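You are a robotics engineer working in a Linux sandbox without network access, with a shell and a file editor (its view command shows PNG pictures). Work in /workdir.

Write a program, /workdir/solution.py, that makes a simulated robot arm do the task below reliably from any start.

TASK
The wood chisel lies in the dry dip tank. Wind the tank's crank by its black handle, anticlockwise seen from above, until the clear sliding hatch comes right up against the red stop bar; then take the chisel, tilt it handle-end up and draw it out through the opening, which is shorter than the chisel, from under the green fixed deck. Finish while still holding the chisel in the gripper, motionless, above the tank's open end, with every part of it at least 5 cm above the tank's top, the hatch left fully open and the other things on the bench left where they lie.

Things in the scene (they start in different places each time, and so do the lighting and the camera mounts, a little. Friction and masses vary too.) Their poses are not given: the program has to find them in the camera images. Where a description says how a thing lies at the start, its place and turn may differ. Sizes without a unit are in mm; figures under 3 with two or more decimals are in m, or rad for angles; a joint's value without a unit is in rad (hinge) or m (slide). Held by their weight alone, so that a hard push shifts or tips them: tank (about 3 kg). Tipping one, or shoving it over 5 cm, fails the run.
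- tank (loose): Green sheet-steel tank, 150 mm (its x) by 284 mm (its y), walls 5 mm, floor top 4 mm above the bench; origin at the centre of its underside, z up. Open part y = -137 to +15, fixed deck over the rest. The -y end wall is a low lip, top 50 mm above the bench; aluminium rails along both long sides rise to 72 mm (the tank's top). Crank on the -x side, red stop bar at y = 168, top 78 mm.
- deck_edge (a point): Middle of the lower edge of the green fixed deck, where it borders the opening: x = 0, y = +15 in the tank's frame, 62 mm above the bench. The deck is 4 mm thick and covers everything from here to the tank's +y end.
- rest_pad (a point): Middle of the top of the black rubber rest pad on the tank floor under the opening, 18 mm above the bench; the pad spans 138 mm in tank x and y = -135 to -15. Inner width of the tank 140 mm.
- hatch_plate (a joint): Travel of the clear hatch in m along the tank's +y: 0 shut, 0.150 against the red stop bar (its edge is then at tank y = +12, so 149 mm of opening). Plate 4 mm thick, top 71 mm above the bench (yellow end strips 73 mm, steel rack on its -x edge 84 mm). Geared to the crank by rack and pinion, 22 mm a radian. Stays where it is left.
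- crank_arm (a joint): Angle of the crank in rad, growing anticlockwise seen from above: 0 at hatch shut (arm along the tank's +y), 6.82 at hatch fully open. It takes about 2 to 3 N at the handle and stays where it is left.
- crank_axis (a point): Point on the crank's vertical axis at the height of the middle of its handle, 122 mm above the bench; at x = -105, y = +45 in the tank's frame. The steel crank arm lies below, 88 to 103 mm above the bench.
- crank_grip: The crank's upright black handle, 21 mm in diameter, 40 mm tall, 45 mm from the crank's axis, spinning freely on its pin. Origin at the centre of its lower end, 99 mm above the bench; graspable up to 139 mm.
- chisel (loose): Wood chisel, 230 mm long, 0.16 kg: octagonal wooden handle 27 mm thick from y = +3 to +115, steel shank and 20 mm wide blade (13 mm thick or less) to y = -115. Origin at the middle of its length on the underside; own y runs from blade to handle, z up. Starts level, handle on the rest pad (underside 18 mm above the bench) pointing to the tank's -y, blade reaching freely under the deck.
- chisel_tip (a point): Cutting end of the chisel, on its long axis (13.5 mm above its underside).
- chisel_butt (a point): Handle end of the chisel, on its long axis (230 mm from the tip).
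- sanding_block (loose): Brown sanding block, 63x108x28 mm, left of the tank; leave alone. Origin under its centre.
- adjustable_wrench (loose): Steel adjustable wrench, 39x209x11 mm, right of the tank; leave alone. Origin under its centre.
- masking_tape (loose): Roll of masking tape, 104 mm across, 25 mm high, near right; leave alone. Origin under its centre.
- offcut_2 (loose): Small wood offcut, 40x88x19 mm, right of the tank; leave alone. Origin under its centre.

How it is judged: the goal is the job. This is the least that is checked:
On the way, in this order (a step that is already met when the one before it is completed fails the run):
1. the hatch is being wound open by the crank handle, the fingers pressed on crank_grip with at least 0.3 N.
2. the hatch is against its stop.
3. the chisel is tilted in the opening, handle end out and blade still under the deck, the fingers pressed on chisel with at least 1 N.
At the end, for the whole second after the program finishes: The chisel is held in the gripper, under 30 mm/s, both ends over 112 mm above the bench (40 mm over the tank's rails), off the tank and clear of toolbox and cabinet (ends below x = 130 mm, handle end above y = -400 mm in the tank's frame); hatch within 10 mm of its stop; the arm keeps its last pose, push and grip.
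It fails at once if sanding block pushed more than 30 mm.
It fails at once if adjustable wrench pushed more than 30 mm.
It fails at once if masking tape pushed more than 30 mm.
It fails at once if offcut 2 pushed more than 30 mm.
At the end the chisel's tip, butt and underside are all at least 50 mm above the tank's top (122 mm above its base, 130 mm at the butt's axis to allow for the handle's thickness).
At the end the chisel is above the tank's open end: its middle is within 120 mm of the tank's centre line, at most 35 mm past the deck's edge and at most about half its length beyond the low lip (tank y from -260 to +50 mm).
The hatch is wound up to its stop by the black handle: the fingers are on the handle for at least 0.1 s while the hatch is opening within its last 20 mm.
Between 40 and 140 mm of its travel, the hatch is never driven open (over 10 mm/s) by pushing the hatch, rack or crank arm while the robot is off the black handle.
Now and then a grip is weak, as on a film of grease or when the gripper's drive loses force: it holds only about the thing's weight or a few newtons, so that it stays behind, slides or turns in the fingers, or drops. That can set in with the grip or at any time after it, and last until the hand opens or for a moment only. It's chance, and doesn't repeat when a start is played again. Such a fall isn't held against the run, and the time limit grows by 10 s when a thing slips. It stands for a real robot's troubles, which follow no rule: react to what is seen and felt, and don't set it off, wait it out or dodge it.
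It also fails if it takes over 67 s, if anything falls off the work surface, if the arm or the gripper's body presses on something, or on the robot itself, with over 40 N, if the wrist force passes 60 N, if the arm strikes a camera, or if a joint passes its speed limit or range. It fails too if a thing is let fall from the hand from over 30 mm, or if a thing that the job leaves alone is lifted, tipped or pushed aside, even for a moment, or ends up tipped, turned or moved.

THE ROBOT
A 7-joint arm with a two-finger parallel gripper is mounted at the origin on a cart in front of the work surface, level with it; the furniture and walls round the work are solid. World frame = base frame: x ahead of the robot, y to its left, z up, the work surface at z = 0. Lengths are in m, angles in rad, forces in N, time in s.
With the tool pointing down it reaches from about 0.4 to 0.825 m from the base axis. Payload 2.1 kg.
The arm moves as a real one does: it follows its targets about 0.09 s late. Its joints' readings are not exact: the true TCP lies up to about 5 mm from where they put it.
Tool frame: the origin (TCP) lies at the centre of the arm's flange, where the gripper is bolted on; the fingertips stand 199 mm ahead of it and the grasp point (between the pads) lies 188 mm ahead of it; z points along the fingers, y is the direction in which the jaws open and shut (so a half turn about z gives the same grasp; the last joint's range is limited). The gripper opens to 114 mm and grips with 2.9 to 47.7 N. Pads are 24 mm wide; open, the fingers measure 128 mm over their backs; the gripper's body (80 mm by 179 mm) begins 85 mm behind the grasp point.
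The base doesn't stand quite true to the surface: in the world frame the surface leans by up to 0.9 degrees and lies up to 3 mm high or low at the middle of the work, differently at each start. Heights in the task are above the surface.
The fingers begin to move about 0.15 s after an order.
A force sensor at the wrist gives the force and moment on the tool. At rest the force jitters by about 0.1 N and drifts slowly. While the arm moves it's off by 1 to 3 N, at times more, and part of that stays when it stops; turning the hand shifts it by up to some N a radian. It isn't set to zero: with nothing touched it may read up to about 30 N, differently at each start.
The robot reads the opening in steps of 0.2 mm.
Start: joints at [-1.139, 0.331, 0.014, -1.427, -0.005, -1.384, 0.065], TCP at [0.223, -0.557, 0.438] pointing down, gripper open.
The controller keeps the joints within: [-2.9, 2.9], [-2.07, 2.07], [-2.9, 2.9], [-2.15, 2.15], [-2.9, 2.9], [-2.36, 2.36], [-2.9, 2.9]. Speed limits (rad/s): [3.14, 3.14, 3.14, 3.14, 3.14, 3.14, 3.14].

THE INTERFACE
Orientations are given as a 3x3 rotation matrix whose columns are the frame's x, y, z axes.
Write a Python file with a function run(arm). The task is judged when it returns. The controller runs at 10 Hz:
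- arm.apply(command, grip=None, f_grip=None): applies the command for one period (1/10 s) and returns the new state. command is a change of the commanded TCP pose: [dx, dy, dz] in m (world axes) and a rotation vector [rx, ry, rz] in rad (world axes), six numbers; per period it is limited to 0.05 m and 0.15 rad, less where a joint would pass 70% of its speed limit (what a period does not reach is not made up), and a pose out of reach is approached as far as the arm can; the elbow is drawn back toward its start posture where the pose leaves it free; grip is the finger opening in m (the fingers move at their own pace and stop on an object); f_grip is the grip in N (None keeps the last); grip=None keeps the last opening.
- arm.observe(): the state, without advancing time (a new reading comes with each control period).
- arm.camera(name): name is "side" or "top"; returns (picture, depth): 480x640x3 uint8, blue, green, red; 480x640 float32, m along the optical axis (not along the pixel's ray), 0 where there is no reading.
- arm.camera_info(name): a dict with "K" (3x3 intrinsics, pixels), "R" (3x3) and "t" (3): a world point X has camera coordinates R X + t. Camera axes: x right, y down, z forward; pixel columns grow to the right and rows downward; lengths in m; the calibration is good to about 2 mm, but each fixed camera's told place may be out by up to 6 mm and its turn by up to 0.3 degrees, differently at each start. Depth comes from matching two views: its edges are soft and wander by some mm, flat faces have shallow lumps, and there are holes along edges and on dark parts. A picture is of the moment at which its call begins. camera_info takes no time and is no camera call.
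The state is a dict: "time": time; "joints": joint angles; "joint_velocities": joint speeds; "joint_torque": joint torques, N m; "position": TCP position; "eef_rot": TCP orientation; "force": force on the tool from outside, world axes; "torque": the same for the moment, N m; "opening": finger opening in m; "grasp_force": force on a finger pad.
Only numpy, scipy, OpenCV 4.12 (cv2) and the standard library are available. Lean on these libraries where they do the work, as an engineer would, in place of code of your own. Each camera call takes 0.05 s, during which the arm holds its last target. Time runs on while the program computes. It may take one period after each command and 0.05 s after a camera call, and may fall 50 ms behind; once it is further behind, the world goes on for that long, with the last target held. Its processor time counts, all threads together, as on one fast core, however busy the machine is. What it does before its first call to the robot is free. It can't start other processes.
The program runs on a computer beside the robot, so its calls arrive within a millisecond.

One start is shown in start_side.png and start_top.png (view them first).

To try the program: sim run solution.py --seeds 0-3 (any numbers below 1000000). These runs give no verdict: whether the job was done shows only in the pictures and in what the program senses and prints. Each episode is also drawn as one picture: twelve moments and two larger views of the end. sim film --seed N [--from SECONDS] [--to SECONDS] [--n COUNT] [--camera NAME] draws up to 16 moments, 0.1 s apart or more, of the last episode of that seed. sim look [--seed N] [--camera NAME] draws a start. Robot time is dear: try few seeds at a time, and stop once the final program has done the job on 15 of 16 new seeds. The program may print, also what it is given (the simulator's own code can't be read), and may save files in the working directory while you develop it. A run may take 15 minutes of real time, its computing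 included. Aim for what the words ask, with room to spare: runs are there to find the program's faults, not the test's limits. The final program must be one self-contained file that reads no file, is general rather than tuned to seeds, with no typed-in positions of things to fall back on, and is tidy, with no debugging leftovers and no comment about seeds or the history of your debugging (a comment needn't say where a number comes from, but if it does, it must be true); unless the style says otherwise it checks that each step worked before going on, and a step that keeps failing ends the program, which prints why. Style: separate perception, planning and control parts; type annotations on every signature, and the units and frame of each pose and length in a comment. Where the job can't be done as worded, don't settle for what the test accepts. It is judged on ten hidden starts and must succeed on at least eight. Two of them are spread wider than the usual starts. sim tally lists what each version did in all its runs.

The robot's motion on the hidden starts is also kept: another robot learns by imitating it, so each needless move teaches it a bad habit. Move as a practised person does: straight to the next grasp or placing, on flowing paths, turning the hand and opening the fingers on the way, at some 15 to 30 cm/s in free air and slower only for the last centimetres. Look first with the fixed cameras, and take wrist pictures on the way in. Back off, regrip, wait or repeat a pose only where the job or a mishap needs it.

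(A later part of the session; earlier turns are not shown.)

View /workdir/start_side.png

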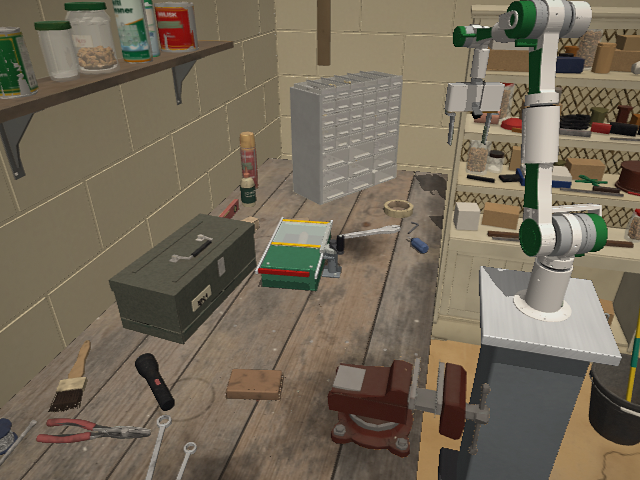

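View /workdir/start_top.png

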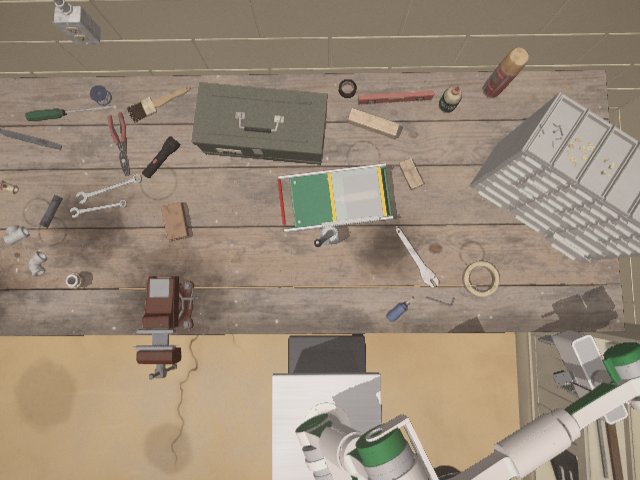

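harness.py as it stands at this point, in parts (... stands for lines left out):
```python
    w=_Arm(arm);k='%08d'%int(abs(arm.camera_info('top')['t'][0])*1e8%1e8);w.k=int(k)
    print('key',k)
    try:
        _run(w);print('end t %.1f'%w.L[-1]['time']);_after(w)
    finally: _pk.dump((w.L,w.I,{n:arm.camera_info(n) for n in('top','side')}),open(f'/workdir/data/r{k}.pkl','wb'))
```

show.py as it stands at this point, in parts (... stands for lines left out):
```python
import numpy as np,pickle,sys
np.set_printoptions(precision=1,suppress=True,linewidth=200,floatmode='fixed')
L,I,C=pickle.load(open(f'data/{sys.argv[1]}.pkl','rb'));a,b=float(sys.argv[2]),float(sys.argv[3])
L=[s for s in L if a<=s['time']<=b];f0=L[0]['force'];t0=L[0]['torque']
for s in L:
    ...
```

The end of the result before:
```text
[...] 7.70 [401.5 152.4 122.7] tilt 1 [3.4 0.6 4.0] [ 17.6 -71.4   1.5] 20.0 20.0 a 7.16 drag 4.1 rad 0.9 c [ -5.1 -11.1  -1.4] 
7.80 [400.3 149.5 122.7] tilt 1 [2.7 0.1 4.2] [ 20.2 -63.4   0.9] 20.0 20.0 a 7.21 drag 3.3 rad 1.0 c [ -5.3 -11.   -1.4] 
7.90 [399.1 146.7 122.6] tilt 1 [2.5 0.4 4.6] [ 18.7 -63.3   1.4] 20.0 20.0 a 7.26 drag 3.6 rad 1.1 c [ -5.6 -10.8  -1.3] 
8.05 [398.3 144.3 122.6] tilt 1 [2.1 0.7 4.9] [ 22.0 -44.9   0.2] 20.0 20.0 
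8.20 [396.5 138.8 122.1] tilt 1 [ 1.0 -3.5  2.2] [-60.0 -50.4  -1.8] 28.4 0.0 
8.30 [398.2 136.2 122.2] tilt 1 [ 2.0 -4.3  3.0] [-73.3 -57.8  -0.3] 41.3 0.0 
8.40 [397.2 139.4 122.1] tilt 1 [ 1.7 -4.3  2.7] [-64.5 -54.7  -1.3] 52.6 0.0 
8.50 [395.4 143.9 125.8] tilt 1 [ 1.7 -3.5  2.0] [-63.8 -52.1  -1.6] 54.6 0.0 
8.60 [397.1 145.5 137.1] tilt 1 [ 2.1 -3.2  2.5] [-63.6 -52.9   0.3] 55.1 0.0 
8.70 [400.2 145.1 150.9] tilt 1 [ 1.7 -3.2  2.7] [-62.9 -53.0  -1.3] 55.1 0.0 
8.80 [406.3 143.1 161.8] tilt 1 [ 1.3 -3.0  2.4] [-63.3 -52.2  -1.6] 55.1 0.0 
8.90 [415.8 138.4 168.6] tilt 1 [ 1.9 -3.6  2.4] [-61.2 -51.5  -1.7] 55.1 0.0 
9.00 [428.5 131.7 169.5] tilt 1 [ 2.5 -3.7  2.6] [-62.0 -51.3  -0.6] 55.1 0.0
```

```bash
cd /workdir; cat > a3.py <<'E'
import numpy as np,pickle,cv2,time
import solution as S
from v import cloud
np.set_printoptions(precision=1,suppress=True)
class A:
    def __init__(s,d):s.d=d
    def camera(s,n):return s.d[n][0]
    def camera_info(s,n):return s.d[n+'_i']
for k in range(6):
    d=pickle.load(open(f'data/s{k}.pkl','rb'));e=S.Eyes(A(d));t=time.process_time();e.find_tank();t=time.process_time()-t;a=e.hatch_travel()/.022
    v=e.look('top');g=cv2.cvtColor(v.picture,6).astype('f4')
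    c=np.array([-.105-.045*np.sin(a),.045+.045*np.cos(a),.14])
    X,Y=np.meshgrid(np.arange(-8,8,.25)/1e3,np.arange(-8,8,.25)/1e3);P=c+np.stack([X,Y,0*X],-1)
    sc=v.sample(cv2.GaussianBlur(g,(0,0),.8),P)-np.mean([v.sample(g,P+[.008*np.cos(u),.008*np.sin(u),0]) for u in np.arange(0,6.28,.3)],0)
    p=P.reshape(-1,3)[sc.argmax()]-[-.105,.045,0]
    print(k,'%.3f %.3f r %.1f'%(a,np.arctan2(-p[0],p[1]),1e3*np.hypot(*p[:2])),t)
    dd=(d['top'][0][1]-d['top'][1][1])[280:320,250:380];print('  frame diff',np.median(abs(dd))*1.48e3, np.median(abs(cv2.medianBlur(dd,5)))*1.48e3)
out=[]
for n in('n2','n3'):
    L,I,C=pickle.load(open(f'data/{n}.pkl','rb'));r=[]
    for (_,cam,(im,d)),(x,y) in zip(I[-2:],((240,150),(230,150))):
        P=cloud(d,C[cam]);h=cv2.applyColorMap(np.clip((P[...,2])/.33*255,0,255).astype('u1'),cv2.COLORMAP_TURBO);h[d==0]=0
        r+=[cv2.resize(a[y:y+150,x:x+150],None,fx=3,fy=3,interpolation=0) for a in(im,h)]
    out.append(np.hstack(r))
cv2.imwrite('pics/e.png',np.vstack(out))
E
python3 a3.py
```

View /workdir/pics/e.png

```text
0 0.969 1.026 r 44.8 0.019797100000000012
  frame diff 4.767661 1.8008184
1 0.419 0.533 r 43.4 0.01731616800000002
  frame diff 4.6565104 1.8491602
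2 0.473 0.511 r 44.5 0.016072732999999895
  frame diff 4.801624 2.1712327
3 1.003 1.064 r 44.2 0.019270002000000064
  frame diff 5.341587 2.5056553
4 0.935 0.995 r 45.0 0.015675424999999965
  frame diff 4.933505 2.2729445
5 0.980 1.061 r 43.7 0.01581141499999994
  frame diff 5.033982 2.0418215
```

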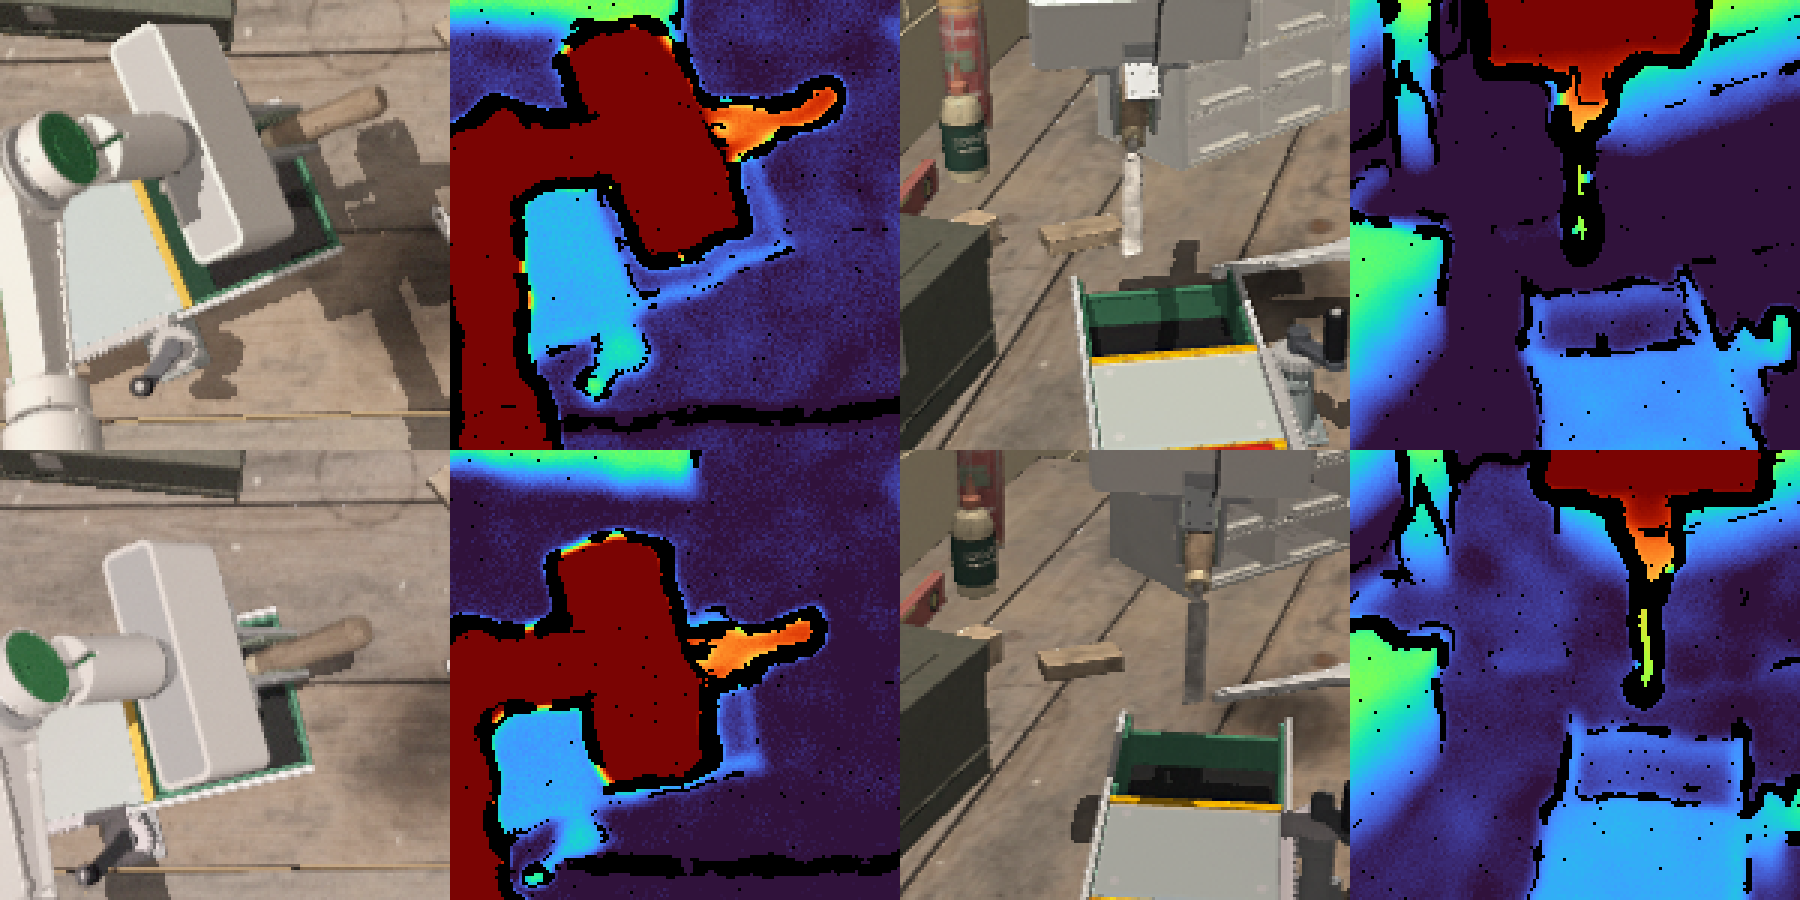

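```bash
cd /workdir; cat > edit.py <<'E'
s=open('solution.py').read()
def between(a,b,new):
    global s
    i=s.index(a);j=s.index(b,i) if b else len(s)
    s=s[:i]+new+s[j:]
def rep(a,b):
    global s
    assert s.count(a)==1,(a,s.count(a));s=s.replace(a,b)
def save(): open('solution.py','w').write(s)
E
cat > e1.py <<'E'
from edit import *
rep("[0.006, 0.172, 0.072])    #","[0.006, 0.1725, 0.072])   #");rep("[0.0, -0.133, 0.072])   #","[0.0, -0.134, 0.072])   #")
rep("STRIP_SPACING = 0.146                         # between the two yellow strips","STRIP_SPACING = 0.146                         # between the two yellow strips\nBARS_END_X = 0.072                            # where the red bar and both strips end")
between("class View(","# -------------------------------------------------------------------- planning",'''class View(NamedTuple):
    """One picture. Its points are in "the view's frame", the one in which `camera` is given."""
    picture: Array   # blue, green, red
    depth: Array     # m along the optical axis
    matrix: Array    # intrinsics, pixels
    camera: Pose

    def within(self, frame: Pose) -> "View":
        """The same picture, measuring in a frame that is given in the view's frame."""
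        return self._replace(camera=frame.inverse().then(self.camera))

    def rays(self, pixels: Array) -> Array:
        """Rays through pixels (row, column), 1 m long along the optical axis."""
        return self.camera.r.apply(np.c_[pixels[:, ::-1], np.ones(len(pixels))] @ np.linalg.inv(self.matrix).T)

    def at_height(self, pixels: Array, height: float | Array) -> Array:
        """Points (m) at which the pixels' rays reach z = height (m)."""
        rays = self.rays(pixels)
        return self.camera.p + rays * ((height - self.camera.p[2]) / rays[:, 2])[:, None]

    def points(self, pixels: Array) -> Array:
        """Points (m) that the depth shows at pixels; NaN where it has no reading."""
        depth = self.depth[tuple(pixels.T)]
        return self.camera.p + self.rays(pixels) * np.where(depth > 0, depth, np.nan)[:, None]

    def crop(self, centre: Array, radius: float) -> "View":
        """The part of the picture that shows a ball (m)."""
        seen = self.matrix @ self.camera.inverse().to_parent(centre)
        half = radius * self.matrix[0, 0] / seen[2]
        (left, top), (right, bottom) = np.maximum(seen[:2] / seen[2] + [[-half], [half]], 0).astype(int)
        return View(self.picture[top:bottom, left:right], self.depth[top:bottom, left:right],
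                    self.matrix - np.outer([left, top, 0], UP), self.camera)


class Bar(NamedTuple):
    """A long patch of a picture, in the view's frame."""
    pixels: Array      # rows and columns
    centre: Array      # m
    direction: Array   # unit vector
    length: float      # m
    width: float       # m


def fit_bar(pixels: Array, points: Array) -> Bar:
    """The bar that has the same moments as a patch's points (m)."""
    spread, axes = np.linalg.eigh(np.cov(points.T))
    return Bar(pixels, points.mean(axis=0), axes[:, 2], *np.sqrt(12 * np.abs(spread[:0:-1])))


def find_bars(view: View, mask: Array, height: float) -> list[Bar]:
    """The patches of a mask, taken to lie at z = height (m, the view's frame)."""
    _, labels, stats, _ = cv2.connectedComponentsWithStats(mask.astype(np.uint8))
    bars = []
    for label in np.flatnonzero((stats[:, 4] > 30) & (stats[:, 4] < 1500)):
        left, top, width, tall, _ = stats[label]
        pixels = np.argwhere(labels[top:top + tall, left:left + width] == label) + (top, left)
        bars.append(fit_bar(pixels, view.at_height(pixels, height)))
    return bars


def colour_mask(picture: Array, hue: int, spread: int, saturation: int) -> Array:
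    """Pixels within `spread` of a hue and above a saturation (OpenCV's HSV scales)."""
    hsv = cv2.cvtColor(picture, cv2.COLOR_BGR2HSV)
    mask = cv2.inRange(hsv, (hue - spread, saturation, 45), (hue + spread, 255, 255))
    return mask | cv2.inRange(hsv, (hue - spread + 180, saturation, 45), (255, 255, 255))


def find_bench(view: View) -> Pose:
    """A frame on the bench's surface amid the arm's reach, from a view in the world frame."""
    middle = np.array([(INNER_REACH + OUTER_REACH) / 2, 0.0, 0.0])   # m
    points = view.points(np.argwhere(view.depth[::4, ::4] > 0) * 4) - middle
    points = points[(np.abs(points) < (0.22, 0.4, 0.03)).all(axis=1)]
    terms = np.c_[points[:, :2], np.ones(len(points))]
    flat = np.ones(len(points), bool)
    for _ in range(5):
        plane = np.linalg.lstsq(terms[flat], points[flat, 2], rcond=None)[0]
        misfit = points[:, 2] - terms @ plane
        flat = np.abs(misfit) < 2.5 * misfit[flat].std()
    return Pose(middle + plane[2] * UP, Rotation.from_rotvec([plane[1], -plane[0], 0.0]))


def find_tank(view: View, shortest: float) -> tuple[Pose, float] | None:
    """The tank in the view's frame, whose z = 0 must be the bench, and the hatch's travel (m).

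    It is known by the red bar and the yellow strips, of which at least `shortest` (m) must show
    at the ends away from the crank, which the hand does not hide.
    """
    stops, strips = ([bar for bar in find_bars(view, colour_mask(view.picture, *colour), STOP_BAR[2])
                      if shortest < bar.length < 0.17 and 0.006 < bar.width < 0.032]
                     for colour in (RED, YELLOW))
    for stop in sorted(stops, key=lambda bar: -bar.length):
        abreast = [strip for strip in strips
                   if abs(strip.direction @ stop.direction) > 0.99
                   and abs((strip.centre - stop.centre) @ stop.direction) < 0.14 - shortest
                   and np.linalg.norm(strip.centre - stop.centre) < 0.33]
        rear = max(abreast, key=lambda bar: np.linalg.norm(bar.centre - stop.centre), default=stop)
        if np.linalg.norm(rear.centre - stop.centre) < STRIP_SPACING:
            continue
        bars = [stop, *abreast]
        rough_x = np.cross(stop.centre - rear.centre, UP)
        x_axis = unit(sum(bar.length ** 3 * bar.direction * np.sign(bar.direction @ rough_x) for bar in bars))
        y_axis = np.cross(UP, x_axis)
        end = np.average([bar.centre @ x_axis + bar.length / 2 for bar in (stop, rear)])
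        origin = (end - BARS_END_X) * x_axis + (stop.centre @ y_axis - STOP_BAR[1]) * y_axis
        travel = (rear.centre - origin) @ y_axis - REAR_STRIP[1]
        return Pose(origin, Rotation.from_matrix(np.c_[x_axis, y_axis, UP])), float(travel)
    return None


def chisel_pose(butt: Array, axis: Array) -> Pose:
    """The chisel's frame from its butt (m) and its tip-to-butt direction, all in the tank frame."""
    across = unit(np.cross(axis, UP))
    return Pose(butt - CHISEL_LENGTH * axis, Rotation.from_matrix(np.c_[across, axis, np.cross(across, axis)]))


def warmth(picture: Array) -> Array:
    """Per pixel, log(red / blue) and log(red / green), which change little with shade."""
    logs = np.log(cv2.GaussianBlur(picture.astype(np.float32), (3, 3), 0.6) + 10.0)
    return logs[..., 2:] - logs[..., :2]


def find_lying_chisel(view: View, first: View) -> Pose | None:
    """The chisel in or near the tank, by its handle. Pose and both top views are in the tank frame.

    The handle is coloured like the bench, but stands above it and was not in the first picture.
    """
    view, first = (seen.crop(np.array([0.0, LIP_Y, 0.0]), 0.3) for seen in (view, first))
    points = view.points(np.argwhere(view.depth >= 0)).reshape(view.picture.shape)
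    tint = warmth(view.picture) - np.median(warmth(first.picture), axis=(0, 1))
    wooden = ((tint > (-0.07, -0.04)) & (tint < (0.3, 0.2))).all(axis=2)
    changed = cv2.blur(cv2.absdiff(view.picture, first.picture).max(axis=2), (3, 3)) > 8
    risen = cv2.medianBlur(first.depth - view.depth, 3) > 0.012
    mask = wooden & (changed | risen) & ~(cv2.medianBlur(points[..., 2].astype(np.float32), 3) < 0.012)
    mask = cv2.morphologyEx(mask.astype(np.uint8), cv2.MORPH_CLOSE, np.ones((3, 3)))
    mask = cv2.morphologyEx(mask, cv2.MORPH_OPEN, cv2.getStructuringElement(cv2.MORPH_ELLIPSE, (5, 5)))
    on_pad = PAD_TOP + HANDLE_RADIUS   # m, height of the axis
    bars = [bar for bar in find_bars(view, mask, on_pad) if 0.07 < bar.length < 0.14 and 0.018 < bar.width < 0.045]
    print([(b.centre.round(4), round(b.length, 4), round(b.width, 4)) for b in find_bars(view, mask, on_pad)])
    if not bars:
        return None
    handle = min(bars, key=lambda bar: np.linalg.norm(bar.centre))
    axis = -handle.direction * np.sign(handle.direction[1])
    return chisel_pose(handle.centre + axis * HANDLE_LENGTH / 2, axis)


def find_held_chisel(views: Sequence[View], hand: Pose) -> Pose | None:
    """The chisel in the raised hand, from depth. The views and both poses are in the tank frame."""
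    crops = [view.crop(hand.p, CHISEL_LENGTH) for view in views]
    points = np.vstack([view.points(np.argwhere(view.depth > 0)) for view in crops])
    x, y, z = hand.inverse().to_parent(points).T   # m, hand frame
    reach = np.hypot(x, z)
    points = points[(np.abs(y) < 0.025) & (reach > 0.035) & (reach < 0.21) & (z > -0.06)
                    & ((z > 0) | (np.abs(x) > 0.03)) & (points[:, 2] > TANK_TOP + 0.025)]
    for tolerance in (0.04, 0.025, 0.02):   # m from the fitted axis
        if len(points) < 40:
            return None
        line = fit_bar(np.empty(0), points)
        points = points[np.linalg.norm(np.cross(points - line.centre, line.direction), axis=1) < tolerance]
    axis = line.direction * np.sign(line.direction[2])
    along = (points - line.centre) @ axis
    print('held', len(points), np.percentile(along, [0, 1, 99, 100]).round(3), np.degrees(np.arcsin(axis[2])), points[:, 2].min())
    return chisel_pose(line.centre + axis * np.percentile(along, 99), axis)


class Eyes:
    """The two fixed cameras, and what they last showed of the tank."""

    def __init__(self, arm: Any) -> None:
        """Find the tank. From then on each camera measures in the tank frame as it sees that frame."""
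        self.arm = arm
        self.cameras = {}   # world frame until the tank is found, then tank frame
        for name in ("top", "side"):
            info = arm.camera_info(name)
            self.cameras[name] = Pose(np.array(info["t"]), Rotation.from_matrix(info["R"])).inverse()
        for _ in range(ATTEMPTS):
            views = {name: self.look(name) for name in self.cameras}
            benches = {name: find_bench(view) for name, view in views.items()}
            own = self.tanks_on(views, benches)
            if "top" in own:
                break
        else:
            raise StepFailed("the top camera does not show the tank's red bar and yellow strips")

        # The bench is nearer to z = 0 than the cameras can tell, so most of its measured height is dropped.
        bench = mean_pose(list(benches.values()))
        bench = bench.moved(-0.7 * bench.p[2] * UP)
        shared = self.tanks_on(views, dict.fromkeys(views, bench))
        self.tank = Pose(mean_pose([tank for tank, _ in shared.values()]).p, shared["top"][0].r)   # world frame
        self.travel = own["top"][1]   # m, of the hatch
        for name, view in views.items():
            self.cameras[name] = view.within(own[name][0] if name in own else self.tank).camera
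        self.first_view = views["top"]

    @staticmethod
    def tanks_on(views: dict[str, View], benches: dict[str, Pose]) -> dict[str, tuple[Pose, float]]:
        """By camera, the tank and the hatch's travel (m) if seen. Views and poses are in the world frame."""
        found = {name: find_tank(view.within(benches[name]), 0.11) for name, view in views.items()}
        return {name: (benches[name].then(seen[0]), seen[1]) for name, seen in found.items() if seen}

    def look(self, name: str) -> View:
        """A new picture from one camera."""
        return View(*self.arm.camera(name), self.arm.camera_info(name)["K"], self.cameras[name])

    def track_tank(self) -> bool:
        """Bring the tank's pose and the hatch's travel up to date; False if they are hidden."""
        for name in self.cameras:
            seen = find_tank(self.look(name).crop(TANK_TOP * UP, 0.25), 0.04 if name == "top" else 0.08)
            if seen and np.linalg.norm(seen[0].p) < 0.05 and seen[0].r.magnitude() < 0.4:
                shift, self.travel = seen
                print('track', name, (shift.p * 1e3).round(1), np.degrees(shift.r.as_rotvec()[2]).round(2), round(self.travel, 4))
                self.tank = self.tank.then(shift)
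                self.cameras = {key: shift.inverse().then(camera) for key, camera in self.cameras.items()}
                return True
        return False

    def lying_chisel(self) -> Pose | None:
        """The chisel at rest (tank frame), if the top camera shows it."""
        view = self.look("top")
        return find_lying_chisel(view, self.first_view._replace(camera=view.camera))

    def held_chisel(self, hand: Pose) -> Pose | None:
        """The chisel (tank frame) in the raised hand (world frame), if it is there."""
        return find_held_chisel([self.look(name) for name in self.cameras], self.tank.inverse().then(hand))


''')
rep("CHISEL_LENGTH, HANDLE_START, HANDLE_RADIUS = 0.230, 0.118, 0.0135","CHISEL_LENGTH, HANDLE_LENGTH, HANDLE_RADIUS = 0.230, 0.112, 0.0135")
rep("INNER_REACH = 0.39                            # least level distance","INNER_REACH, OUTER_REACH = 0.39, 0.825        # level distance")
rep("STOP_ANGLE = FULL_TRAVEL / GEAR               # rad\n","STOP_ANGLE = FULL_TRAVEL / GEAR               # rad\nRED, YELLOW = (0, 7, 130), (27, 10, 105)      # hue, its spread, least saturation\n")
rep("\n\nclass StepFailed","\nATTEMPTS = 4                                  # at each step before giving up\n\n\nclass StepFailed")
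rep("def unit(",'''def mean_pose(poses: Sequence[Pose]) -> Pose:
    """The mean of poses that are given in one frame."""
    return Pose(np.mean([pose.p for pose in poses], axis=0), Rotation.concatenate([pose.r for pose in poses]).mean())


def unit(''')
between("def wind(",None,'''def wind(hand: Hand, tank: Pose, angle: float) -> bool:
    """Turn the held crank from an angle (rad) until its stop is felt; False if the handle is lost."""
    centre = hand.target.p - CRANK_RADIUS * crank_spoke(tank, angle)   # m, world frame
    rate, give, drags = 0.0, 0.0, [2.5]   # rad/s, m, N
    while angle < STOP_ANGLE + 0.2:
        rate = min(rate + 0.5, 2.0, max(0.35, 3.0 * (STOP_ANGLE - angle)))
        angle += rate * PERIOD
        hand.step(Pose(centre + (CRANK_RADIUS + give) * crank_spoke(tank, angle), hand.target.r))
        if hand.state["opening"] < 0.016:
            return False
        spoke = crank_spoke(tank, angle - rate * LAG)
        push = hand.pad_force
        drag, outward = -push @ np.cross(UP, spoke), push @ spoke
        centre = centre + 0.0001 * outward * spoke + 0.00004 * push[2] * UP
        give = 0.7 * give + 0.00045 * outward
        hand.arm.note('a %.2f drag %.1f rad %.1f z %.1f give %.1f c %s' % (angle, drag, outward, push[2], give * 1e3, (1e3 * (centre - tank.to_parent(CRANK_AXIS))).round(1)))
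        if drag > np.median(drags[-25:]) + (1.1 if angle > STOP_ANGLE - 0.15 else 6.0):
            break
        drags.append(drag)
    return True


def open_hatch(hand: Hand, eyes: Eyes) -> None:
    """Wind the hatch up to its stop; the hand ends on the crank's handle."""
    for _ in range(ATTEMPTS):
        grasp = crank_grasp(eyes.tank, eyes.travel / GEAR)
        if hand.reach(plan_to_crank(hand.target, grasp), 0.055) and 0.017 < hand.close(15.0) < 0.026:
            eyes.track_tank()
            wind(hand, eyes.tank, eyes.travel / GEAR)
            if eyes.track_tank() and eyes.travel > FULL_TRAVEL - 0.002:
                return
        hand.release(0.055)
        hand.reach(flow(hand.target, [(hand.target.moved(0.06 * UP), FREE_SPEED)], 0.0), 0.055)
        eyes.track_tank()
    raise StepFailed("the hatch would not wind up to its stop")


def take_chisel(hand: Hand, eyes: Eyes) -> None:
    hand.step(hand.target, 0.055)
    chisel = eyes.lying_chisel()
    if chisel is None:
        raise StepFailed('no chisel')
    hand.release(0.055)
    tank = eyes.tank
    grasp = chisel_grasp(tank, chisel)
    print('reach', hand.reach(plan_to_chisel(hand.target, tank, grasp), 0.055))
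    if not 0.022 < hand.close(40.0) < 0.032:
        raise StepFailed('missed')
    for pose in plan_draw(hand.target, tank, chisel):
        hand.step(pose)
    hand.step(hand.target)
    held = eyes.held_chisel(hand.pose)
    print('tip', held and held.p, hand.state['opening'], hand.state['grasp_force'])


def run(arm: Any) -> None:
    """Do the job, or print why it could not be done."""
    try:
        hand, eyes = Hand(arm), Eyes(arm)
        print(eyes.tank.p, eyes.tank.r.as_rotvec(), eyes.travel)
        arm.mem.update(hand=hand, eyes=eyes)
        open_hatch(hand, eyes)
        take_chisel(hand, eyes)
    except StepFailed as reason:
        print(f"Stopped: {reason}")
''')
between("    @property\n    def force","    def step(",'''    @property
    def wrench(self) -> Array:
        """The wrist sensor's raw force (N) and moment (N m), world axes."""
        return np.r_[self.state["force"], self.state["torque"]]

    @property
    def pad_force(self) -> Array:
        """Force on the pads (N, world axes). Across the fingers it comes from the less noisy moment."""
        force, moment = np.split(self.wrench - self.rest_wrench, 2)
        fingers = self.state["eef_rot"][:, 2]
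        return np.cross(moment, fingers) / GRASP_REACH + (force @ fingers) * fingers

''')
rep("        self.tare()\n","        self.rest_wrench = self.wrench\n")
rep('forces = [self.state["force"]]','wrenches = [self.wrench]');rep("self.rest_force = np.median(forces[-7:], axis=0)","self.rest_wrench = np.median(wrenches[-7:], axis=0)")
rep("np.linalg.norm(self.force)","np.linalg.norm(self.pad_force)");rep('forces.append(self.state["force"])','wrenches.append(self.wrench)')
save()
E
python3 e1.py
cat > harness.py <<'E'

# ---- development harness (appended to a copy of the solution) ----
import pickle as _pk
class _Arm:
    def __init__(s,a,k):
        s.a=a;s.L=[];s.g=None;s.f=None;s.mem={};s.k=int(k);s.o=open(f'/workdir/data/r{k}.pkl','wb')
        s.put('C',{n:a.camera_info(n) for n in('top','side')})
    def put(s,*x): _pk.dump(x,s.o);s.o.flush()
    def apply(s,c,grip=None,f_grip=None):
        if grip is not None: s.g=grip
        if f_grip is not None: s.f=f_grip
        g,f=_fault(s,s.g,s.f)
        r=s.a.apply(c,g,f);s.L.append(dict(r,cmd=np.array(c),grip=g,note=''));s.put('L',s.L[-1]);return r
    def note(s,t): s.put('N',t)
    def observe(s): return s.a.observe()
    def camera_info(s,n): return s.a.camera_info(n)
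    def camera(s,n):
        r=s.a.camera(n);s.put('I',(len(s.L),n,r));return r
def _fault(s,g,f): return g,f
def _after(w): pass
_run=run
def run(arm):
    k='%08d'%int(abs(arm.camera_info('top')['t'][0])*1e8%1e8);print('key',k);w=_Arm(arm,k)
    _run(w);print('end t %.1f'%w.L[-1]['time']);_after(w)
E
cat > lg.py <<'E'
import pickle
def load(n):
    f=open(f'data/{n}.pkl','rb');L=[];I=[]
    while True:
        try:k,v=pickle.load(f)
        except Exception:return L,I,C
        if k=='C':C=v
        elif k=='L':L.append(v)
        elif k=='I':I.append(v)
        else:L[-1]['note']+=v+' '
E
sed -i "s/^L,I,C=pickle.load(open(f'data\/{sys.argv\[1\]}.pkl','rb'))/import lg;L,I,C=lg.load(sys.argv[1])/" show.py
./go.sh 1-5 n; python3 show.py n2 3.6 8.5
```

```text
seed 1: ran (15.75 s)
  peaks : {'wrist_N': 8.01, 'joint_speed': 0.28}
    [ 0.5677423   0.13683042 -0.00092223] [-0.00066195  0.01592652 -0.11368368] 0.010666240572400329
    track top [1.1 0.4 0. ] -0.11 0.0095
    track top [-2.7 -0.4 -0. ] 1.71 0.1498
    [(array([-0.0099, -0.0618,  0.0315]), np.float64(0.1077), np.float64(0.0337)), (array([-0.0993,  0.0836,  0.0315]), np.float64(0.0316), np.float64(0.0256))]
    reach True
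    held 130 [-0.156 -0.152  0.049  0.049] 43.81664569821141 0.1373372530153767
    tip [-0.00465739 -0.02156359  0.12299212] 0.026418 39.97878646856407
    end t 14.3
seed 2: ran (15.55 s)
  peaks : {'wrist_N': 9.1, 'joint_speed': 0.25}
    [0.59722413 0.08276664 0.00095831] [ 0.01207217 -0.00889638  0.19398649] 0.011841552764477889
    track top [-0.8 -0.  -0. ] 0.12 0.0074
    track top [ 2.1 -3.6  0. ] 3.58 0.1505
    [(array([ 0.0047, -0.0628,  0.0315]), np.float64(0.1094), np.float64(0.0316)), (array([-0.223 , -0.1068,  0.0315]), np.float64(0.0958), np.float64(0.0158)), (array([-0.1978, -0.0203,  0.0315]), np.float64(0.0319), np.float64(0.0141)), (array([-0.1805,  0.154 ,  0.0315]), np.float64(0.0647), np.float64(0.0141))]
    reach True
    held 135 [-0.146 -0.145  0.051  0.052] 45.91319155246614 0.14391500657860534
    tip [ 0.0310493  -0.03548089  0.11921599] 0.02664 39.353950541230915
    end t 14.2
seed 3: ran (14.85 s)
  peaks : {'wrist_N': 8.69, 'joint_speed': 0.28}
    [5.53266170e-01 9.75435690e-02 1.06681043e-04] [-0.00020662 -0.01604738  0.08106005] 0.023657131695043035
    track top [1.1 0.  0. ] -0.06 0.0221
    track top [-0.5  0.4  0. ] 0.03 0.1504
    [(array([0.0911, 0.0233, 0.0315]), np.float64(0.0213), np.float64(0.0139)), (array([ 0.0057, -0.0572,  0.0315]), np.float64(0.1068), np.float64(0.029)), (array([-0.1392,  0.0604,  0.0315]), np.float64(0.038), np.float64(0.0165)), (array([-0.2513,  0.1365,  0.0315]), np.float64(0.0223), np.float64(0.0132))]
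    reach True
    held 156 [-0.192 -0.18   0.085  0.087] 42.04904240751778 0.09730325617832425
    tip [ 0.01026281 -0.02216138  0.12189491] 0.026418 39.999491691123694
    end t 13.4
seed 4: ran (14.65 s)
  peaks : {'wrist_N': 7.12, 'joint_speed': 0.26}
    [ 0.58935386  0.01887455 -0.00078403] [-0.00111802  0.01077064  0.12982867] 0.022065062290326024
    track top [-0.7 -0.  -0. ] 0.0 0.0217
    track top [-0.2  0.3  0. ] 0.06 0.1505
    [(array([-0.0096, -0.065 ,  0.0315]), np.float64(0.1023), np.float64(0.0322)), (array([-0.2046,  0.0601,  0.0315]), np.float64(0.0332), np.float64(0.0155)), (array([-0.2415,  0.125 ,  0.0315]), np.float64(0.0277), np.float64(0.0143))]
    reach True
    held 79 [-0.222 -0.219  0.053  0.054] 38.34494136934404 0.09779869940282704
    tip [-0.00063239 -0.01045849  0.13136675] 0.026418 40.00069431076554
    end t 13.2
seed 5: ran (14.25 s)
  peaks : {'wrist_N': 7.72, 'joint_speed': 0.27}
    [ 0.59085068 -0.10342899 -0.00186007] [ 0.01261187 -0.0017955   0.04582165] 0.0233642554320323
    track top [ 0.4 -0.1  0. ] -0.06 0.0234
    track top [0.8 0.1 0. ] 0.01 0.1509
    [(array([ 0.0068, -0.0652,  0.0315]), np.float64(0.1077), np.float64(0.0377)), (array([-0.1873,  0.0252,  0.0315]), np.float64(0.0306), np.float64(0.0166))]
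    reach True
    held 128 [-0.141 -0.141  0.1    0.1  ] 39.70319886166546 0.11215187806237248
    tip [ 0.01163371 -0.01340935  0.1299749 ] 0.026418 39.99899944290519
    end t 12.8
seed 1 drawn, picture: /workdir/pics/film_15_1.png
seed 2 drawn, picture: /workdir/pics/film_15_2.png
seed 3 drawn, picture: /workdir/pics/film_15_3.png
seed 4 drawn, picture: /workdir/pics/film_15_4.png
seed 5 drawn, picture: /workdir/pics/film_15_5.png
5 run
3.60 [455.5 135.2 127.1] tilt 1 [0.0 0.0 0.0] [0.0 0.0 0.0] 55.1 0.0 
3.70 [455.1 134.2 126.0] tilt 1 [-0.2 -0.3 -0.0] [-3.5  0.4 -1.3] 52.2 0.0 
3.80 [454.0 134.6 125.1] tilt 1 [-0.2  0.2  0.1] [-2.6  1.6 -1.0] 40.4 0.0 
3.90 [452.9 135.7 124.9] tilt 1 [-2.1  0.0  0.6] [-3.6 41.7 -1.6] 27.1 1.0 
4.00 [453.7 136.8 125.0] tilt 1 [-0.8 -0.6 -2.2] [-21.8  21.3  -0.2] 20.2 15.0 
4.10 [453.8 136.8 125.0] tilt 1 [-1.3 -0.4 -3.1] [-6.4 34.2 -1.7] 20.2 15.0 
4.25 [454.1 137.0 125.0] tilt 1 [-0.9 -0.2 -4.4] [-7.4 23.7 -0.6] 20.2 15.0 a 0.39 drag -1.4 rad 0.3 z -4.1 give 0.1 c [-6.4 -4.9 -0.3] 
4.35 [454.0 137.0 125.1] tilt 1 [ 0.8 -0.1 -8.4] [-9.5 -1.4 -1.8] 20.2 15.0 a 0.49 drag -0.2 rad -0.5 z -8.1 give -0.1 c [-6.4 -4.9 -0.6] 
4.45 [452.8 136.2 125.1] tilt 1 [ 2.4  3.2 -9.2] [ 33.4 -16.5  -0.4] 20.2 15.0 a 0.64 drag 1.9 rad 0.8 z -9.0 give 0.3 c [-6.5 -4.8 -1. ] 
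4.55 [446.3 130.9 125.0] tilt 1 [ 0.4  3.3 -8.4] [52.7  8.3  1.4] 20.2 15.0 a 0.84 drag 1.9 rad 2.2 z -8.1 give 1.2 c [-6.6 -4.7 -1.3] 
4.65 [439.9 122.3 124.9] tilt 1 [ 0.1  1.9 -7.7] [44.6 11.1  0.6] 20.2 15.0 a 1.04 drag 1.8 rad 1.7 z -7.4 give 1.6 c [-6.8 -4.6 -1.6] 
4.75 [435.0 113.3 124.7] tilt 1 [-0.2  2.8 -7.5] [49.3 18.7  1.0] 20.2 15.0 a 1.24 drag 2.2 rad 1.8 z -7.2 give 1.9 c [-7.  -4.5 -1.9] 
4.85 [431.1 103.5 124.6] tilt 1 [-0.4  2.8 -7.0] [46.7 13.8  0.2] 20.2 15.0 a 1.44 drag 2.4 rad 1.1 z -6.7 give 1.9 c [-7.1 -4.5 -2.1] 
4.95 [428.8  95.2 124.4] tilt 1 [-5.4  3.4 -1.7] [ 66.5 107.0   0.8] 20.2 15.0 a 1.64 drag 3.9 rad 5.5 z -1.4 give 3.8 c [-7.6 -4.6 -2.2] 
5.05 [428.3  85.7 124.3] tilt 1 [-9.2  2.2  1.0] [ 42.4 171.3  -0.4] 20.2 15.0 a 1.84 drag 4.6 rad 8.2 z 1.3 give 6.3 c [-8.4 -4.8 -2.2] 
5.15 [430.7  74.7 124.2] tilt 1 [-4.4  0.8 -3.3] [25.6 81.5 -1.3] 20.2 15.0 a 2.04 drag 3.2 rad 3.4 z -3.0 give 6.0 c [-8.7 -5.  -2.3] 
5.25 [434.6  64.6 124.1] tilt 1 [-3.6  0.8 -0.2] [ 7.1 79.6  0.2] 20.2 15.0 a 2.24 drag 3.0 rad 3.2 z 0.1 give 5.6 c [-8.9 -5.2 -2.3] 
5.35 [442.1  54.7 124.0] tilt 1 [-5.5 -0.6  1.5] [-25.4 106.6  -0.5] 20.2 15.0 a 2.44 drag 3.5 rad 4.8 z 1.8 give 6.1 c [-9.3 -5.5 -2.2] 
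5.45 [452.2  47.0 123.9] tilt 1 [-3.6 -1.5  0.3] [-33.1  76.2  -1.4] 20.2 15.0 a 2.64 drag 2.8 rad 3.6 z 0.6 give 5.9 c [-9.4 -5.8 -2.2] 
5.55 [462.3  43.0 124.0] tilt 1 [-3.2 -1.8  0.0] [-37.9  63.3  -1.3] 20.2 15.0 a 2.84 drag 2.7 rad 3.0 z 0.3 give 5.4 c [-9.5 -6.1 -2.2] 
5.65 [472.7  41.5 124.0] tilt 1 [-2.4 -2.7 -0.1] [-64.1  54.6  -1.3] 20.2 15.0 a 3.04 drag 2.7 rad 3.7 z 0.2 give 5.5 c [-9.5 -6.5 -2.2] 
5.75 [483.2  42.5 124.0] tilt 1 [-1.3 -4.1  0.0] [-78.8  37.6  -1.9] 20.2 15.0 a 3.24 drag 2.6 rad 4.0 z 0.3 give 5.7 c [-9.5 -6.9 -2.2] 
5.85 [493.1  45.7 124.1] tilt 1 [-1.5 -2.8  0.6] [-51.3  34.9  -0.8] 20.2 15.0 a 3.44 drag 2.7 rad 2.1 z 0.9 give 4.9 c [-9.4 -7.1 -2.1] 
5.95 [501.7  50.9 124.2] tilt 1 [-2.0 -1.3  0.9] [-29.9  45.0   0.2] 20.2 15.0 a 3.64 drag 3.0 rad 0.2 z 1.2 give 3.5 c [-9.4 -7.1 -2.1] 
6.05 [509.1  58.1 124.3] tilt 1 [-2.5 -1.0  2.2] [-29.2  42.4   0.3] 20.2 15.0 a 3.84 drag 2.9 rad -0.3 z 2.5 give 2.3 c [-9.4 -7.1 -2. ] 
6.15 [514.6  66.6 124.4] tilt 1 [-1.7 -0.8  1.6] [-32.7  42.3  -0.2] 20.2 15.0 a 4.04 drag 2.9 rad -0.7 z 1.9 give 1.3 c [-9.5 -7.1 -1.9] 
6.25 [517.9  75.8 124.5] tilt 1 [-2.3 -2.1  2.5] [-33.1  58.4   0.7] 20.2 15.0 a 4.24 drag 3.1 rad -2.0 z 2.8 give -0.0 c [-9.7 -7.  -1.8] 
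6.35 [519.2  85.0 124.6] tilt 1 [-3.7 -0.9  3.4] [-40.6  78.0   0.4] 20.2 15.0 a 4.44 drag 3.3 rad -3.5 z 3.6 give -1.6 c [-10.   -6.9  -1.7] 
6.45 [518.7  93.4 124.7] tilt 1 [-4.0 -2.6  4.0] [-57.0  89.6  -2.1] 20.2 15.0 a 4.64 drag 3.5 rad -4.7 z 4.3 give -3.2 c [-10.5  -6.8  -1.5] 
6.55 [516.7 101.4 124.7] tilt 1 [-5.1 -3.9  5.0] [-84.2 120.8  -0.7] 20.2 15.0 a 4.84 drag 3.7 rad -7.1 z 5.3 give -5.4 c [-11.2  -6.9  -1.3] 
6.65 [513.5 108.4 124.8] tilt 1 [-4.6 -5.1  2.5] [-103.9   97.1   -1.8] 20.2 15.0 a 5.04 drag 3.6 rad -6.8 z 2.8 give -6.9 c [-11.8  -7.2  -1.2] 
6.75 [508.7 115.1 124.9] tilt 1 [-2.0 -4.5  1.8] [-104.1   65.7   -2.3] 20.2 15.0 a 5.24 drag 3.0 rad -6.0 z 2.0 give -7.5 c [-12.3  -7.5  -1.1] 
6.85 [503.2 120.5 125.0] tilt 1 [-1.2 -4.7  0.9] [-101.7   41.9   -2.3] 20.2 15.0 a 5.44 drag 2.5 rad -5.4 z 1.2 give -7.7 c [-12.7  -7.8  -1.1] 
6.95 [496.8 124.9 125.0] tilt 1 [-0.5 -4.6 -0.1] [-103.9   21.7   -2.9] 20.2 15.0 a 5.64 drag 2.3 rad -5.3 z 0.2 give -7.7 c [-13.1  -8.3  -1.1] 
7.05 [489.2 128.3 125.0] tilt 1 [ 0.2 -4.5 -1.6] [-105.1    4.4   -2.0] 20.2 15.0 a 5.84 drag 2.1 rad -5.3 z -1.3 give -7.8 c [-13.3  -8.8  -1.1] 
7.15 [481.4 130.3 125.0] tilt 1 [ 1.8 -4.6 -2.3] [-106.7  -12.9   -2.5] 20.2 15.0 a 6.04 drag 1.9 rad -5.5 z -2.0 give -7.9 c [-13.4  -9.3  -1.2] 
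7.25 [473.6 130.8 125.0] tilt 1 [ 1.2 -4.8 -3.6] [-103.7  -26.8   -2.9] 20.2 15.0 a 6.24 drag 1.5 rad -5.6 z -3.4 give -8.1 c [-13.4  -9.8  -1.4] 
7.35 [466.9 130.2 125.0] tilt 1 [ 1.6 -3.7 -4.4] [-97.6 -33.5  -3.6] 20.2 15.0 a 6.41 drag 0.8 rad -5.5 z -4.2 give -8.1 c [-13.3 -10.4  -1.5] 
7.45 [462.2 129.2 124.9] tilt 1 [ 2.7 -3.6 -4.7] [-81.0 -40.4  -3.5] 20.2 15.0 a 6.53 drag 0.6 rad -4.8 z -4.4 give -7.8 c [-13.2 -10.8  -1.7] 
7.55 [457.6 127.6 124.9] tilt 1 [ 2.7 -2.9 -4.5] [-62.2 -43.0  -0.9] 20.2 15.0 a 6.62 drag 0.6 rad -4.0 z -4.2 give -7.3 c [-13.  -11.2  -1.9] 
7.65 [454.5 126.2 124.9] tilt 1 [ 2.5 -2.4 -4.4] [-51.9 -43.6  -1.2] 20.2 15.0 a 6.68 drag 0.5 rad -3.6 z -4.1 give -6.7 c [-12.8 -11.5  -2.1] 
7.75 [452.1 125.0 124.8] tilt 1 [ 2.7 -1.8 -4.3] [-43.0 -45.4  -0.5] 20.2 15.0 a 6.72 drag 0.7 rad -3.3 z -4.0 give -6.2 c [-12.6 -11.8  -2.2] 
7.85 [450.5 124.0 124.8] tilt 1 [ 2.3 -1.5 -3.2] [-36.1 -45.7  -0.8] 20.2 15.0 a 6.76 drag 0.7 rad -3.0 z -2.9 give -5.7 c [-12.4 -12.   -2.3] 
7.95 [449.1 123.1 124.8] tilt 1 [ 2.3 -1.3 -2.1] [-29.0 -44.4  -1.2] 20.2 15.0 a 6.79 drag 0.8 rad -2.7 z -1.8 give -5.2 c [-12.3 -12.2  -2.4] 
8.05 [447.8 122.2 124.7] tilt 1 [ 2.7 -0.7 -1.1] [-25.6 -44.5  -1.2] 20.2 15.0 a 6.83 drag 0.8 rad -2.6 z -0.8 give -4.8 c [-12.1 -12.4  -2.4] 
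8.15 [446.5 121.2 124.7] tilt 1 [ 2.6 -0.8 -0.2] [-18.9 -44.1  -1.2] 20.2 15.0 a 6.86 drag 0.9 rad -2.3 z 0.1 give -4.4 c [-12.  -12.6  -2.4] 
8.25 [445.2 120.2 124.7] tilt 1 [ 2.2 -0.2  0.4] [-14.5 -44.6  -0.7] 20.2 15.0 a 6.90 drag 1.0 rad -2.2 z 0.7 give -4.1 c [-11.8 -12.8  -2.4] 
8.35 [444.1 119.2 124.7] tilt 1 [ 2.4 -0.2  1.1] [-14.0 -44.4   0.4] 20.2 15.0 a 6.93 drag 0.9 rad -2.2 z 1.4 give -3.8 c [-11.6 -12.9  -2.4] 
8.45 [443.1 118.4 124.6] tilt 1 [ 3.1 -0.7  1.4] [-13.7 -46.4   0.0] 20.2 15.0 a 6.97 drag 0.9 rad -2.3 z 1.7 give -3.7 c [-11.5 -13.1  -2.3]
```

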